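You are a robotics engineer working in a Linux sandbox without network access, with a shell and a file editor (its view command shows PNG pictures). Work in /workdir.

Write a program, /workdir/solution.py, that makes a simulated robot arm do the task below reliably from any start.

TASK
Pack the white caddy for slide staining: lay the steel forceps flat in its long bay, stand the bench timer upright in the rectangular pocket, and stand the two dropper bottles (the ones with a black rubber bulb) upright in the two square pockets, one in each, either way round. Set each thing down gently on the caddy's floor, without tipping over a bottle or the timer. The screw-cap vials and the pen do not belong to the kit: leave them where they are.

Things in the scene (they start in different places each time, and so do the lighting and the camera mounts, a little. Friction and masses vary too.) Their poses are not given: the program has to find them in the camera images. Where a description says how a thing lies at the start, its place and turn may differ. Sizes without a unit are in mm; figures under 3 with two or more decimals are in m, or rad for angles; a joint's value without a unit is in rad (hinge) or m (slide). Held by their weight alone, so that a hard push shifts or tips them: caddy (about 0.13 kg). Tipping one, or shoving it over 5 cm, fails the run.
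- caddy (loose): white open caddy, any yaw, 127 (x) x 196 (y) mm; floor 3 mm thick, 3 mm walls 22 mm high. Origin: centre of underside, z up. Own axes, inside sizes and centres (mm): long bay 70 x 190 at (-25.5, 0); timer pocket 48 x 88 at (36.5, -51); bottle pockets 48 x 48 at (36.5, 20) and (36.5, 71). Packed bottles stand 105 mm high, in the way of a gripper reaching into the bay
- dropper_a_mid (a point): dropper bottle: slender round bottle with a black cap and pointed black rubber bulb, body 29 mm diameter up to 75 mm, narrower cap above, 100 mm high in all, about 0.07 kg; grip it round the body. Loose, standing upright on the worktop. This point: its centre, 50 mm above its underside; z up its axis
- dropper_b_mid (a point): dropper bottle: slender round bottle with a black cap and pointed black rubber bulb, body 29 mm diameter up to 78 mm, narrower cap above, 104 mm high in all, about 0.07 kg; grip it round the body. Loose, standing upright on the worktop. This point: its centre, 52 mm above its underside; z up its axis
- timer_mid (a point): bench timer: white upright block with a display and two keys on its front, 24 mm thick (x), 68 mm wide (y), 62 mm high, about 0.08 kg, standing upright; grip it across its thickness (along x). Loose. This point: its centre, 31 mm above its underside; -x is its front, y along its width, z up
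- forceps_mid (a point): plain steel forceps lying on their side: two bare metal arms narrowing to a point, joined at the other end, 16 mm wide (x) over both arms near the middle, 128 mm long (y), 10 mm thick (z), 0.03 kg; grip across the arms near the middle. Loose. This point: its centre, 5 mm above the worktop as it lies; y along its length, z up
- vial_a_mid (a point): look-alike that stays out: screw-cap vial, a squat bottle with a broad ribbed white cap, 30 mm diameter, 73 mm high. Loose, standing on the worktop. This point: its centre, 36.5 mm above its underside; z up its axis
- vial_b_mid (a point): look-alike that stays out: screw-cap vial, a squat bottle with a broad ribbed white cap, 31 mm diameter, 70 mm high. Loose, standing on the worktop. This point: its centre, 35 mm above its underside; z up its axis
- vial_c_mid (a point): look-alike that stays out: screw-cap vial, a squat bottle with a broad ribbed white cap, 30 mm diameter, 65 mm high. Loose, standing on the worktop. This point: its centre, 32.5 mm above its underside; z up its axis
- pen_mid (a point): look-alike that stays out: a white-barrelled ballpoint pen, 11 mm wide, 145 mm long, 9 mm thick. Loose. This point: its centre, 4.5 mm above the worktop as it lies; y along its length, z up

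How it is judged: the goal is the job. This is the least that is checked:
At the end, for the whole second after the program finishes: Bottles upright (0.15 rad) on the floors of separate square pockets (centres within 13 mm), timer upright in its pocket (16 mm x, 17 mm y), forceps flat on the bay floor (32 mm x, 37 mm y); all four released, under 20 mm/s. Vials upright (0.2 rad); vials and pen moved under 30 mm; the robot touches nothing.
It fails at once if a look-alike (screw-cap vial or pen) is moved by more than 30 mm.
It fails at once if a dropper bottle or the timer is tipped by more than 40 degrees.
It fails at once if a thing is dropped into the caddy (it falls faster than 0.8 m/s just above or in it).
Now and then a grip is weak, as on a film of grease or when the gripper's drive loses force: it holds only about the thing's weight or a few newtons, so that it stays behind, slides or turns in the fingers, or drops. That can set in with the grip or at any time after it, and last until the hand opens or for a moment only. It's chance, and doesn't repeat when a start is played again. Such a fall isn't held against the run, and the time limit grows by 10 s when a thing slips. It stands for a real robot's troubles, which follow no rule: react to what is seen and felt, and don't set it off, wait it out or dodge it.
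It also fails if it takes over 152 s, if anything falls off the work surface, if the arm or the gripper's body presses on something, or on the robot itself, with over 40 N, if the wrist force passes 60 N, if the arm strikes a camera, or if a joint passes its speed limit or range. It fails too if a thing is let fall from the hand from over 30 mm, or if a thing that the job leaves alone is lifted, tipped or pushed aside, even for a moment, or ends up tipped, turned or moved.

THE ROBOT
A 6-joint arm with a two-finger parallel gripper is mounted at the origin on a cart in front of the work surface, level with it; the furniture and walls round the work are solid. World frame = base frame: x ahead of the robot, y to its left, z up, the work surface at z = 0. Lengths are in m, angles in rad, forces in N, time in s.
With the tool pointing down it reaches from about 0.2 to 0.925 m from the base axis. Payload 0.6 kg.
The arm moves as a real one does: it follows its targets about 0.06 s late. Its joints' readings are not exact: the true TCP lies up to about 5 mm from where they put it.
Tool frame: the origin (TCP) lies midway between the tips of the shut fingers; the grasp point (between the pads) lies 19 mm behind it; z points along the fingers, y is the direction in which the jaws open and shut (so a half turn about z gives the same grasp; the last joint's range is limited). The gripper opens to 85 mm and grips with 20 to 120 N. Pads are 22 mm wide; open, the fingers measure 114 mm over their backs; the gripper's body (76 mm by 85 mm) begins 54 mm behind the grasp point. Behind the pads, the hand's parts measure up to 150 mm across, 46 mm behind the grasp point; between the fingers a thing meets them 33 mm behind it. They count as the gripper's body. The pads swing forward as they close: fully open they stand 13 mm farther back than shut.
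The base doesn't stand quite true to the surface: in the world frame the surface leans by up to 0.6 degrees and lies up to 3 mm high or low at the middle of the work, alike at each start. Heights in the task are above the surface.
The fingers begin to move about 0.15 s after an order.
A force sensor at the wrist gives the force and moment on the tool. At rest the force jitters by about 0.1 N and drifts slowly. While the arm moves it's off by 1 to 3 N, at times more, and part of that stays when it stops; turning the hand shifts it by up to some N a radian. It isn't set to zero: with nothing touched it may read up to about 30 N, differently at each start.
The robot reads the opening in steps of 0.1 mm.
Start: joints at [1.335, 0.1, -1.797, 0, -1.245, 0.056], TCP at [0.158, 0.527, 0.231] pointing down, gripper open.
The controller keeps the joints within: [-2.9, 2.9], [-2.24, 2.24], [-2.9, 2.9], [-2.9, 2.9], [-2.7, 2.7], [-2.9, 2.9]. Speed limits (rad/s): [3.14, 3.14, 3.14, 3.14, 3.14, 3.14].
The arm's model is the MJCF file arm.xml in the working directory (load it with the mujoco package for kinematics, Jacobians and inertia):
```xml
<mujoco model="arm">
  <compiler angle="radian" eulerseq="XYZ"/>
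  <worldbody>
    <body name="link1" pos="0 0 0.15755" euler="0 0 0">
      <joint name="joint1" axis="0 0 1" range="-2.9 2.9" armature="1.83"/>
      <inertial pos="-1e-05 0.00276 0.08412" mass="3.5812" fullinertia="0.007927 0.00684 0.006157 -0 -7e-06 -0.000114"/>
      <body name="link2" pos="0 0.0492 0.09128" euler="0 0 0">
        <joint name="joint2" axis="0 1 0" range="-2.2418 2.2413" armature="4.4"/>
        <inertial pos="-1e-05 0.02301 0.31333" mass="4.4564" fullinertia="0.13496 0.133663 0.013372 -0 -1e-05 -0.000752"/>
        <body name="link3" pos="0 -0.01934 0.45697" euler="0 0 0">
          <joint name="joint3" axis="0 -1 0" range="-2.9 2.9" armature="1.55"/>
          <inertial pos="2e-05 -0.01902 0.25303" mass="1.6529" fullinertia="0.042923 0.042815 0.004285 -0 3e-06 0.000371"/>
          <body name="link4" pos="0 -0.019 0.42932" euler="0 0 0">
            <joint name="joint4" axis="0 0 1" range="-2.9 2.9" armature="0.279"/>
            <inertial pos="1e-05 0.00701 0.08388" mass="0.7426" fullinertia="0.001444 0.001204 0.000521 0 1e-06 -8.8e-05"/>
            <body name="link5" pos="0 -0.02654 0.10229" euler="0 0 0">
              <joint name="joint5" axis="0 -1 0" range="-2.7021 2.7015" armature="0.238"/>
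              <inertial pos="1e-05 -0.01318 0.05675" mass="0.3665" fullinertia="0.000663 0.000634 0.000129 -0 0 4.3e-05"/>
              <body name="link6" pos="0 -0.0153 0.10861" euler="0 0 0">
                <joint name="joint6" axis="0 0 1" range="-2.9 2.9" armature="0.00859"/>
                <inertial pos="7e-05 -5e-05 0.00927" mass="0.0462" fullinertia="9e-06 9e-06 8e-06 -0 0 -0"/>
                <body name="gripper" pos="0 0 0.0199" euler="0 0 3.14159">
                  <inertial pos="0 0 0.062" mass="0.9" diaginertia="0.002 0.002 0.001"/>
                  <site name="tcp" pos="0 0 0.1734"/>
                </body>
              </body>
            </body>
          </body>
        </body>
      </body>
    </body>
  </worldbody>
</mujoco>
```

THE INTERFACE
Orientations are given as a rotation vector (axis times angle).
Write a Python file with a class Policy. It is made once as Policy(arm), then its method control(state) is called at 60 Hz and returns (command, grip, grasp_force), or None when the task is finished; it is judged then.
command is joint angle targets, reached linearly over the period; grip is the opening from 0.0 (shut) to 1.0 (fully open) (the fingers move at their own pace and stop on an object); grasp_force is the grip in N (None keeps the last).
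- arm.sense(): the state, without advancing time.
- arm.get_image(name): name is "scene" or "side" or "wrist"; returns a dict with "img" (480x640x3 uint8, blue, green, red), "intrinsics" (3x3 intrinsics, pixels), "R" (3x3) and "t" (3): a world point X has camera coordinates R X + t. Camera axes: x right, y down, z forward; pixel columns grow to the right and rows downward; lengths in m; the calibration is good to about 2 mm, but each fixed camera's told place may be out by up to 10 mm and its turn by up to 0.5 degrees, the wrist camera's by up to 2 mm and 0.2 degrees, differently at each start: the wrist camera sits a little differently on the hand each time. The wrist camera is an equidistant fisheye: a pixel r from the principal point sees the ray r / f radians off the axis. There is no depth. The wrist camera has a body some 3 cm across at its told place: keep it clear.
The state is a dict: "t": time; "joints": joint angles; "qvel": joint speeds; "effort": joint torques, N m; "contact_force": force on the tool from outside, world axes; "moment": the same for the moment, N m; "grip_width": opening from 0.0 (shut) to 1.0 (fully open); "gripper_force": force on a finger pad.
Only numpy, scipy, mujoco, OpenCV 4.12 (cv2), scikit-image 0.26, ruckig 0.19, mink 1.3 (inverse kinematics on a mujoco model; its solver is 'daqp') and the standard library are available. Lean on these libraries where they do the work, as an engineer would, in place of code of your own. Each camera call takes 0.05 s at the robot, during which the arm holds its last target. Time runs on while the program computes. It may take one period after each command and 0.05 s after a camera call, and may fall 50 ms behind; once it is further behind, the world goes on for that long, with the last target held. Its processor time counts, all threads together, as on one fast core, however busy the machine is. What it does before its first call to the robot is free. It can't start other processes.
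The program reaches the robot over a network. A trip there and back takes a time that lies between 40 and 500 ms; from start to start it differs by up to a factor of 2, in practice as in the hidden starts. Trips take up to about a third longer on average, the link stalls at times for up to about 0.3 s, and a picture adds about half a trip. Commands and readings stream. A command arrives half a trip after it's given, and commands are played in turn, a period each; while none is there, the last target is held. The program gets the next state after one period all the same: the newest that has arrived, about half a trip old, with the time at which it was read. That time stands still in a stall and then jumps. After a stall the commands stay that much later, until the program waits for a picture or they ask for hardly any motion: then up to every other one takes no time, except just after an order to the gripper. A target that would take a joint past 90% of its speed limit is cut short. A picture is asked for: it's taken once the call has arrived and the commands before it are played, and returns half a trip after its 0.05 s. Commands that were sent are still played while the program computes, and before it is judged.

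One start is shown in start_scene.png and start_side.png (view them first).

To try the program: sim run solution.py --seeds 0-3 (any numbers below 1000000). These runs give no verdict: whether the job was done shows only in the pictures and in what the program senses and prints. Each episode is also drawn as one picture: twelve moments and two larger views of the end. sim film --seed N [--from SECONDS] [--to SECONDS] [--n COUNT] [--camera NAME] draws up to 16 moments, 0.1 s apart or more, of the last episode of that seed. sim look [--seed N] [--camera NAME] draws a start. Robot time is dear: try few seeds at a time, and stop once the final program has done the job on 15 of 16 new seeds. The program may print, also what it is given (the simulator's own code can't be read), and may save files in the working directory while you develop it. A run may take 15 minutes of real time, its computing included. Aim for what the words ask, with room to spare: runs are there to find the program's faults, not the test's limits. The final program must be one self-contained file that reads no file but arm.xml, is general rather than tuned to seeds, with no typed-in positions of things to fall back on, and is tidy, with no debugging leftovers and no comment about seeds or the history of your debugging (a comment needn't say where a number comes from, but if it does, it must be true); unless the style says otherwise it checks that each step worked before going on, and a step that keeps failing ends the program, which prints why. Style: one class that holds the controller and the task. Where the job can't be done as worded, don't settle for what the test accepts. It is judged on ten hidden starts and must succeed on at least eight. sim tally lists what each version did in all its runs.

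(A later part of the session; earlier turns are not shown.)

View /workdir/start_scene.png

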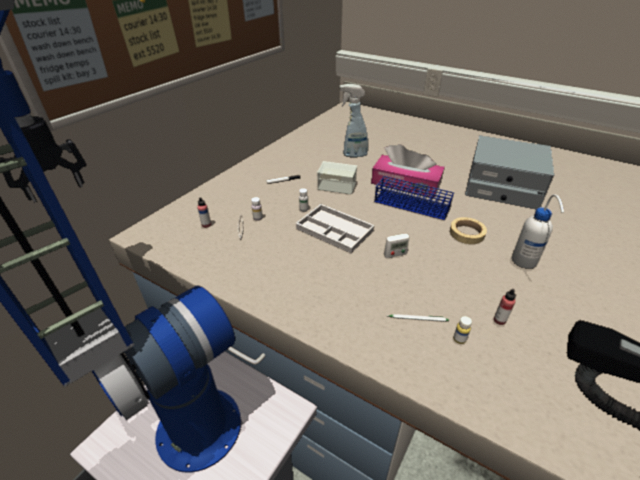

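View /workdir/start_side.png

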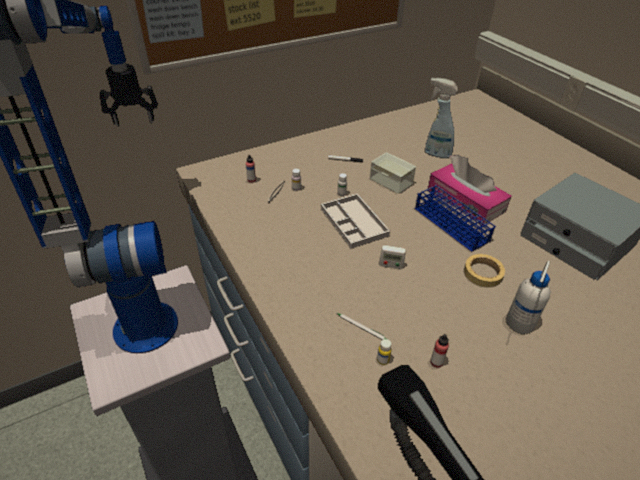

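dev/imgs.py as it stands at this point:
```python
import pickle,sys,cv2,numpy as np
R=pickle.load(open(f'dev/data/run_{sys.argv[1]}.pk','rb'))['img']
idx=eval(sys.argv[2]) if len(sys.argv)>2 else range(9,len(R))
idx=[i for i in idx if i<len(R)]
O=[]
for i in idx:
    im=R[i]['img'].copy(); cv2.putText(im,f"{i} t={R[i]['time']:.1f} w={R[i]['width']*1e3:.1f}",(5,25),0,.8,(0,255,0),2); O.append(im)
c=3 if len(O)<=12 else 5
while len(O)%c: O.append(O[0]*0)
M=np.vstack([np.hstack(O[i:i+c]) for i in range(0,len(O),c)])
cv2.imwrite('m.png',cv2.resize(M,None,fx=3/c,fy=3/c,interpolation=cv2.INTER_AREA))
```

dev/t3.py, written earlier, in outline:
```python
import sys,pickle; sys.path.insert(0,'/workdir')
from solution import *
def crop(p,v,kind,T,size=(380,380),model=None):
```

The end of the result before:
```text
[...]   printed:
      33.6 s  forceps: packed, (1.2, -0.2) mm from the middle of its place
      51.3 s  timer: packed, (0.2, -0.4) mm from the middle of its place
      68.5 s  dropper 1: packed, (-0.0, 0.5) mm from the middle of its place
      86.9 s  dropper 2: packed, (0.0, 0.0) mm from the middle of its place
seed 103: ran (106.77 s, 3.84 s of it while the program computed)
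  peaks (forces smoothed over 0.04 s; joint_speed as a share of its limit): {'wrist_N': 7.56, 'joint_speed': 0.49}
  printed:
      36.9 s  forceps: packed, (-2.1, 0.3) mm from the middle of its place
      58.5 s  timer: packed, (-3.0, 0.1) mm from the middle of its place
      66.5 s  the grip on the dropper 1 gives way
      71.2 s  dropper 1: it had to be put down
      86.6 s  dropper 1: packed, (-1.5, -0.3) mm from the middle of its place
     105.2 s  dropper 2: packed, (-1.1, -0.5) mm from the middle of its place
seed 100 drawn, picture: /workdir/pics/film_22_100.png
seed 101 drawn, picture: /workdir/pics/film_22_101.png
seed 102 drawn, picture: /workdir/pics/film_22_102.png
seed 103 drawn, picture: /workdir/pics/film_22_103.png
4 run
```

```bash
cd /workdir; cat > dev/ends.py <<'E'
import sys,glob,cv2,numpy as np,os
O=[]
for s in range(int(sys.argv[1]),int(sys.argv[2])+1):
    f=max(glob.glob(f'pics/film_*_{s}.png'),key=os.path.getmtime); im=cv2.imread(f)
    a=cv2.resize(im[60:215,30:300],None,fx=1.45,fy=1.45,interpolation=cv2.INTER_CUBIC)[:225,:390]; b=cv2.resize(im[510:665,930:1200],None,fx=1.45,fy=1.45,interpolation=cv2.INTER_CUBIC)[:225,:390]
    O.append(np.hstack([cv2.resize(np.vstack([a,b]),(390,450)),im[675:1125]]))
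cv2.imwrite('m.png',np.vstack(O))
E
python dev/ends.py 100 103
```

View /workdir/m.png

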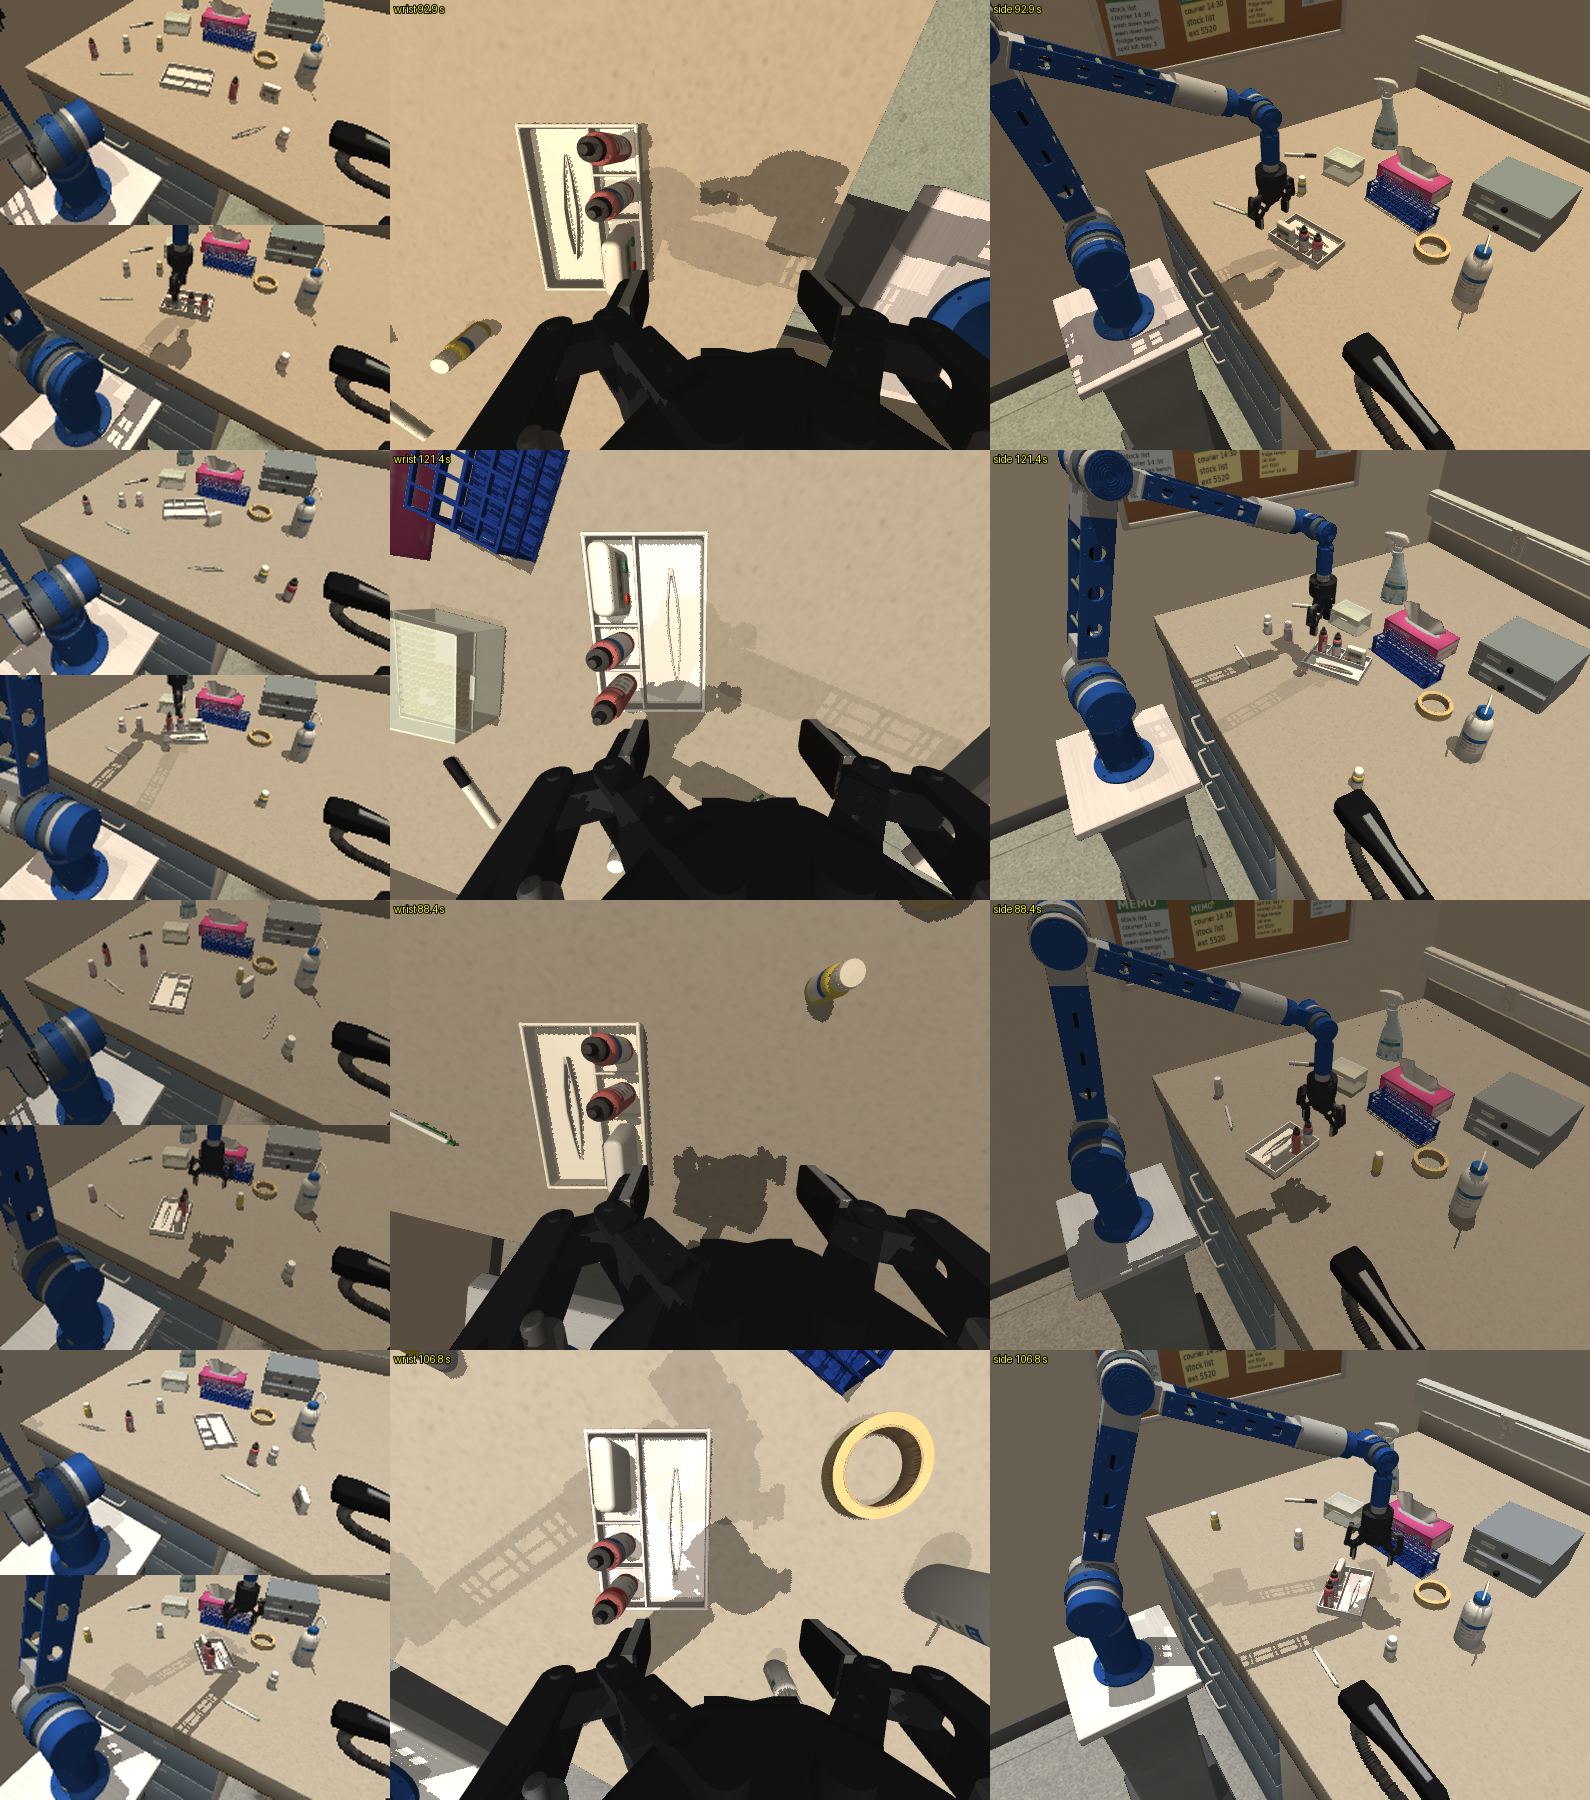

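```bash
cd /workdir; sim run solution.py --seeds 104-109 | grep -v drawn; python dev/ends.py 104 106; cp m.png m2.png; python dev/ends.py 107 109
```

View /workdir/m2.png

View /workdir/m.png

```text
seed 104: ran (76.81 s, 4.62 s of it while the program computed)
  peaks (forces smoothed over 0.04 s; joint_speed as a share of its limit): {'wrist_N': 17.84, 'joint_speed': 0.47}
  printed:
      27.7 s  the grip on the forceps gives way
      32.5 s  forceps: it had to be put down
      60.5 s  forceps: the surface under it was not felt
    Stopped at 74.6 s: the forceps cannot be found in a position to be gripped
seed 105: ran (103.73 s, 4.53 s of it while the program computed)
  peaks (forces smoothed over 0.04 s; joint_speed as a share of its limit): {'wrist_N': 18.49, 'joint_speed': 0.51}
  printed:
      35.6 s  forceps: packed, (2.6, 1.3) mm from the middle of its place
      42.0 s  the grip on the timer gives way
      46.2 s  timer: it had to be put down
      63.9 s  timer: packed, (1.8, -1.1) mm from the middle of its place
      83.6 s  dropper 1: packed, (1.7, 0.4) mm from the middle of its place
     102.2 s  dropper 2: packed, (1.4, 0.8) mm from the middle of its place
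seed 106: ran (20.89 s, 2.81 s of it while the program computed)
  peaks (forces smoothed over 0.04 s; joint_speed as a share of its limit): {'wrist_N': 3.25, 'joint_speed': 0.29}
  printed:
       9.0 s  cannot find the timer; looking again
    Stopped at 18.0 s: cannot find the timer
seed 107: ran (98.62 s, 4.24 s of it while the program computed)
  peaks (forces smoothed over 0.04 s; joint_speed as a share of its limit): {'wrist_N': 6.97, 'joint_speed': 0.49}
  printed:
      33.5 s  forceps: packed, (-1.0, 1.8) mm from the middle of its place
      50.0 s  timer: packed, (-2.0, 0.9) mm from the middle of its place
      69.1 s  dropper 1: packed, (-0.0, -0.2) mm from the middle of its place
      75.2 s  the grip on the dropper 2 gives way
      79.5 s  dropper 2: it had to be put down
      96.9 s  dropper 2: packed, (0.4, -0.9) mm from the middle of its place
seed 108: ran (100.2 s, 4.28 s of it while the program computed)
  peaks (forces smoothed over 0.04 s; joint_speed as a share of its limit): {'wrist_N': 7.38, 'joint_speed': 0.43}
  printed:
      35.0 s  forceps: packed, (1.1, 1.4) mm from the middle of its place
      41.8 s  the grip on the timer gives way
      44.1 s  timer: it had to be put down
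      62.8 s  timer: packed, (-0.2, -0.3) mm from the middle of its place
      80.9 s  dropper 1: packed, (0.3, 1.5) mm from the middle of its place
      98.7 s  dropper 2: packed, (-0.0, 0.2) mm from the middle of its place
seed 109: ran (92.76 s, 3.81 s of it while the program computed)
  peaks (forces smoothed over 0.04 s; joint_speed as a share of its limit): {'wrist_N': 11.28, 'joint_speed': 0.43}
  printed:
      35.5 s  forceps: packed, (3.8, 0.3) mm from the middle of its place
      56.0 s  timer: packed, (3.9, -0.6) mm from the middle of its place
      73.3 s  dropper 1: packed, (2.2, 1.0) mm from the middle of its place
      91.2 s  dropper 2: packed, (2.1, 0.7) mm from the middle of its place
6 run
```

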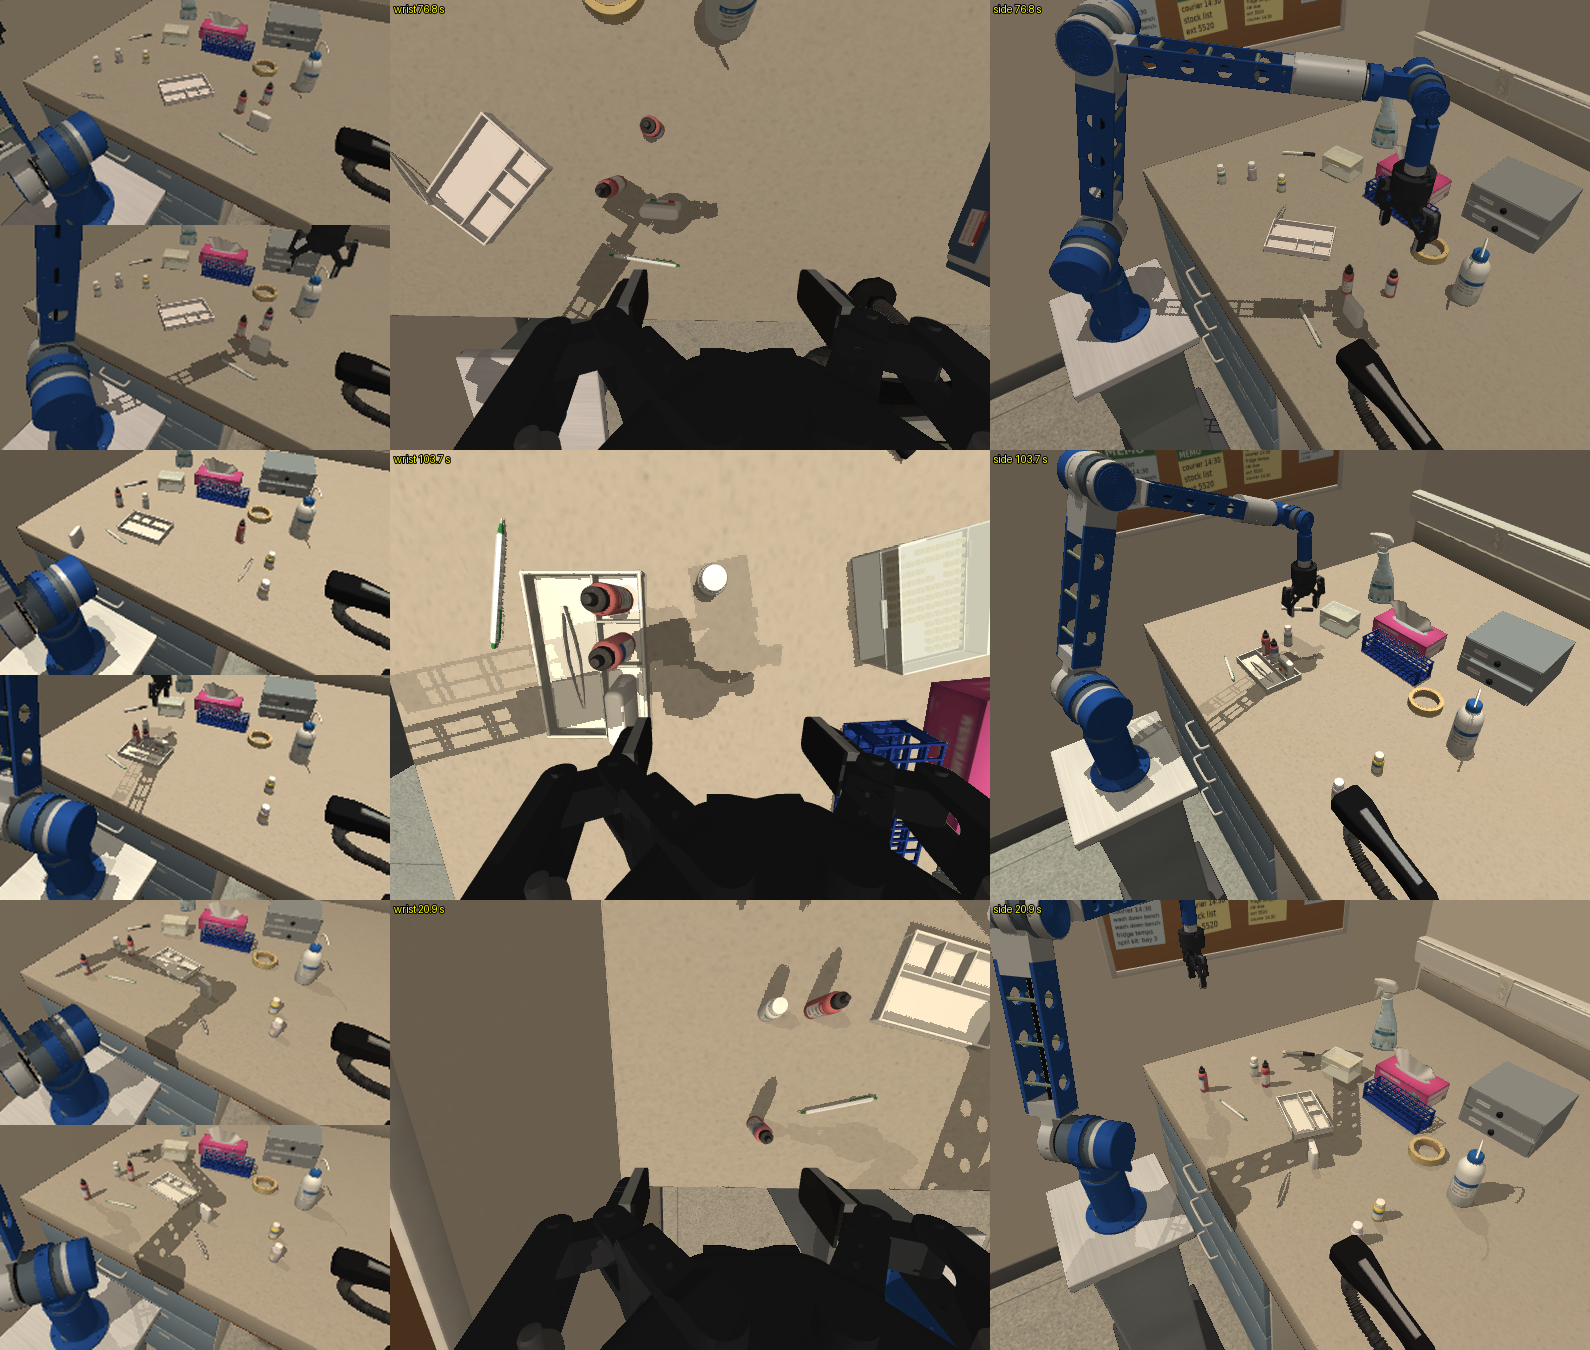

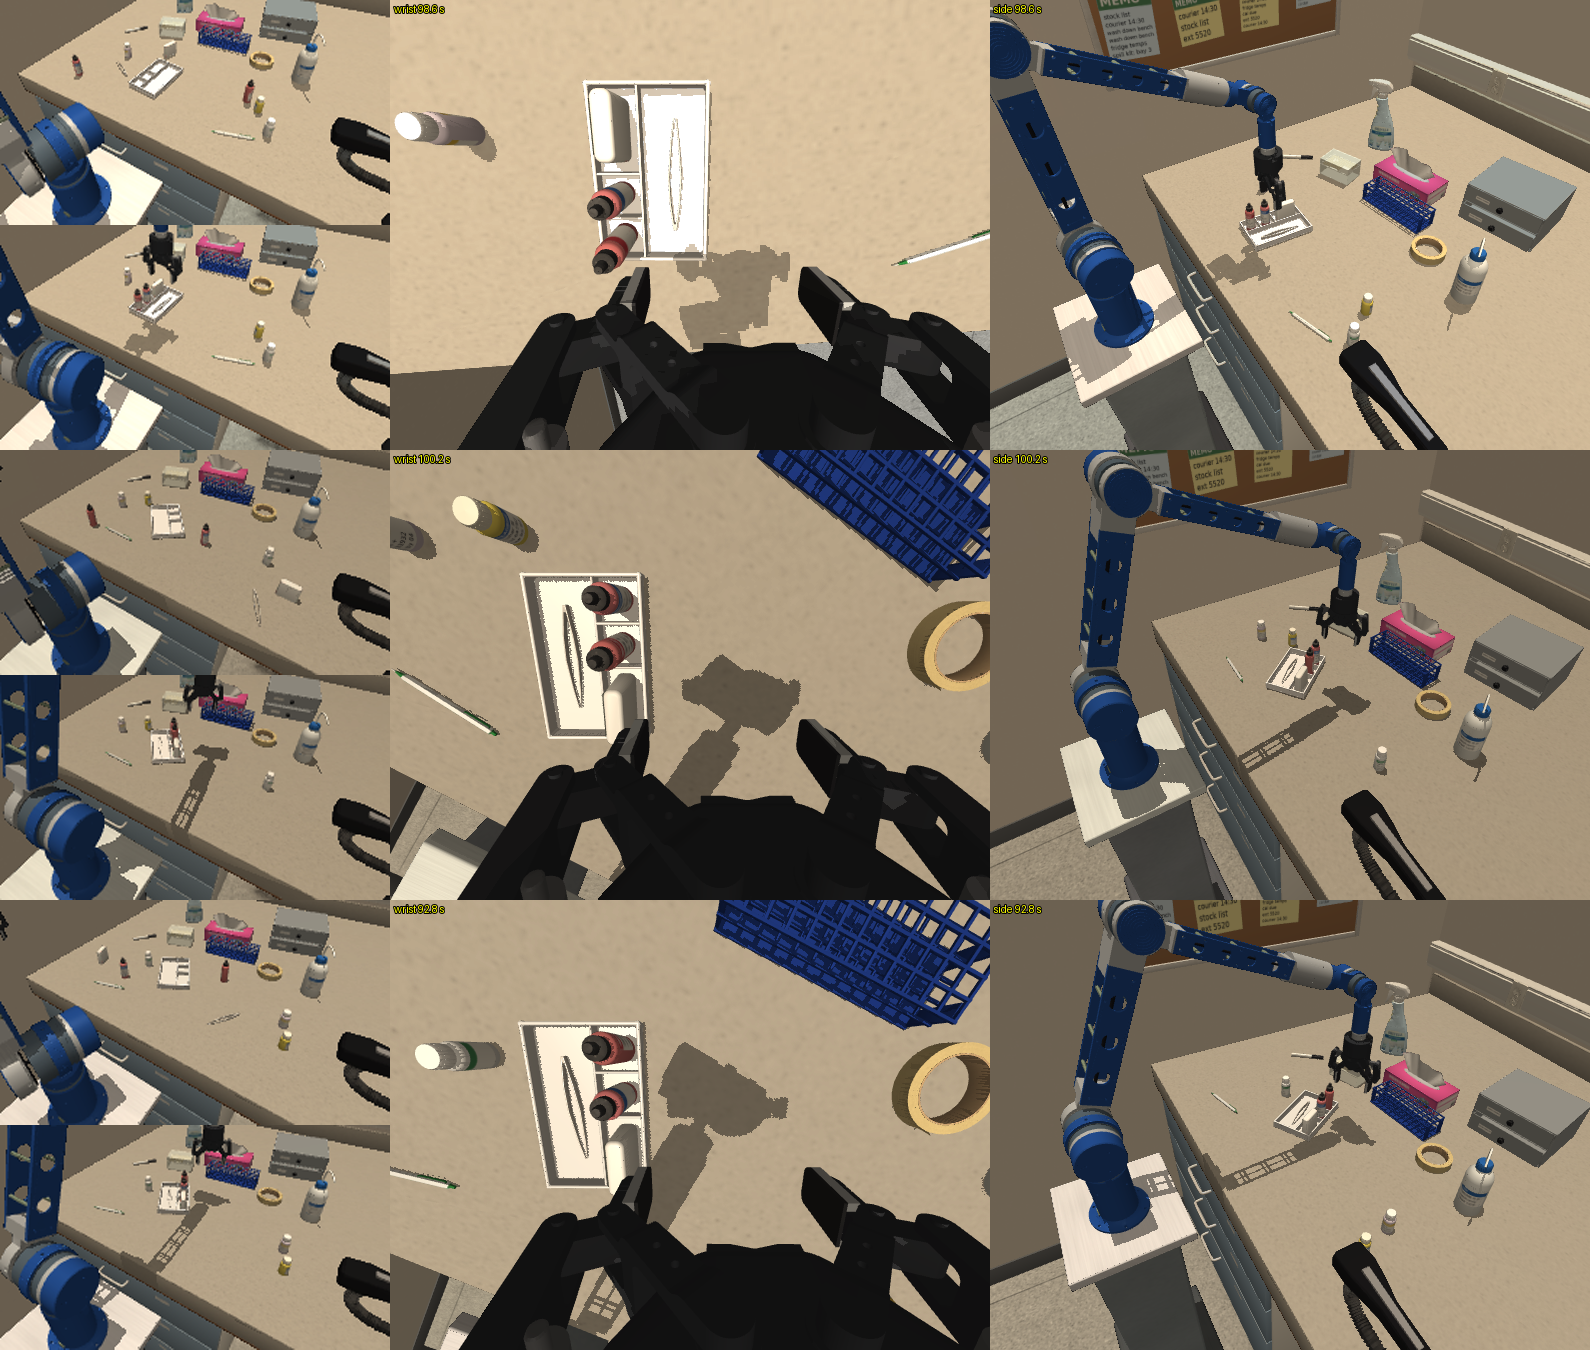

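```bash
cd /workdir; sim film --seed 104 --from 27 --to 42 --n 16 --camera wrist; sed 's/^        yield from self.measure_caddy()\n        while/XX/' dev/dbg.py > /dev/null; sim run dev/dbg.py --seeds 106 | head -8; ls pics | grep part
```

```text
picture: /workdir/pics/part_3_104.png
seed 106: ran (20.64 s, 2.46 s of it while the program computed)
  peaks (forces smoothed over 0.04 s; joint_speed as a share of its limit): {'wrist_N': 3.25, 'joint_speed': 0.29}
  printed:
       9.0 s  cannot find the timer; looking again
    Stopped at 17.9 s: cannot find the timer
    saved 11
seed 106 drawn, picture: /workdir/pics/film_29_106.png
1 run
part_0_8.png
part_1_11.png
part_2_11.png
part_3_104.png
```

View /workdir/pics/part_3_104.png

```bash
cd /workdir; python dev/imgs.py 11 "[3,4,5,6,7,8]"; python - <<'E'
import sys; sys.path.insert(0,'dev')
from t3 import *
R=pickle.load(open('dev/data/run_11.pk','rb'))
for f in R['fits']: print(f[0],f[3][:3,3]/MM,f[4][:3,3]/MM,round(heading(f[4]),2),round(f[5],2))
V=[make_view(i) for i in R['img'][2:9]]
O=[np.uint8(np.clip(128+plan_view(V,z,.001)[1][...,0]*200,0,255))[::-1,::-1] for z in (.06,.007)]
cv2.imwrite('m2.png',np.vstack(O))
E
```

View /workdir/m.png

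View /workdir/m2.png

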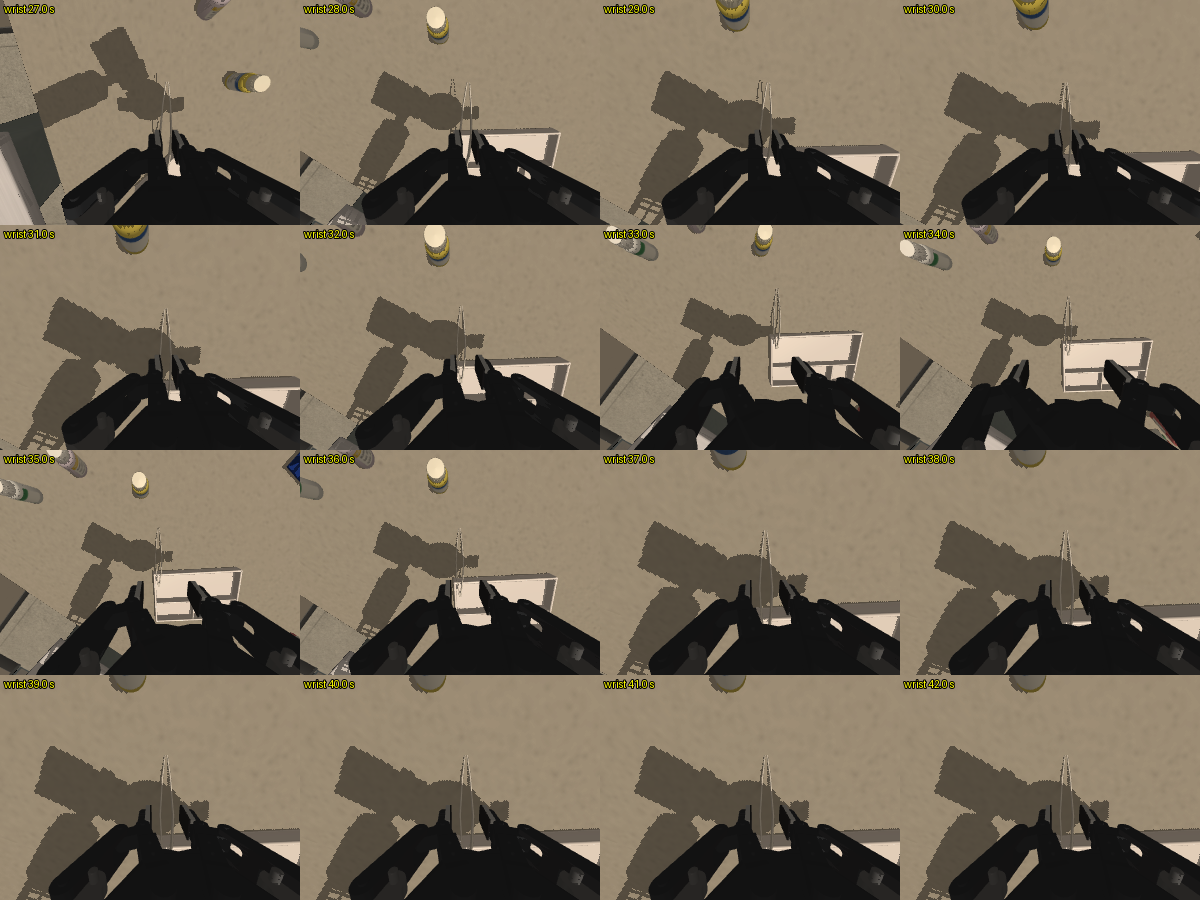

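```text
caddy [617.  73.   0.] [618.1  72.6  -1. ] 2.9 0.48
caddy [617.  73.   0.] [618.1  72.7  -0.8] -0.24 0.64
caddy [618.1  72.7  -0.8] [618.2  72.8  -0.9] -0.24 0.65
caddy [618.1  72.7  -0.8] [618.   72.7  -0.3] 2.9 0.45
caddy [618.1  72.6  -1. ] [618.1  72.6  -0.7] 2.9 0.46
caddy [618.1  72.6  -1. ] [617.8  72.8  -0.8] -0.24 0.63
timer [ 465. -385.    0.] [ 463.5 -375.     8.5] 0.31 0.31
timer [595. 375.   0.] [596.1 376.1  -5.5] 2.9 0.35
timer [ 547.5 -360.     0. ] [ 548.2 -354.5    4.4] 1.02 0.36
caddy [617.  73.   0.] [618.   72.8   0.3] 2.91 0.59
caddy [617.  73.   0.] [617.8  73.    0.9] -0.24 0.75
caddy [617.8  73.    0.9] [618.   72.9   0.2] -0.24 0.76
caddy [617.8  73.    0.9] [618.   72.8   0.2] 2.91 0.59
caddy [618.   72.8   0.3] [617.9  72.9   0.4] 2.9 0.59
caddy [618.   72.8   0.3] [617.9  73.    0.9] -0.24 0.75
timer [ 462.5 -377.5    0. ] [ 466.4 -371.3    9.6] 0.16 0.31
timer [597.5 377.5   0. ] [594.2 381.8  11.6] 3.01 0.34
timer [ 547.5 -360.     0. ] [ 544.3 -362.2    8.8] 1.53 0.37
```

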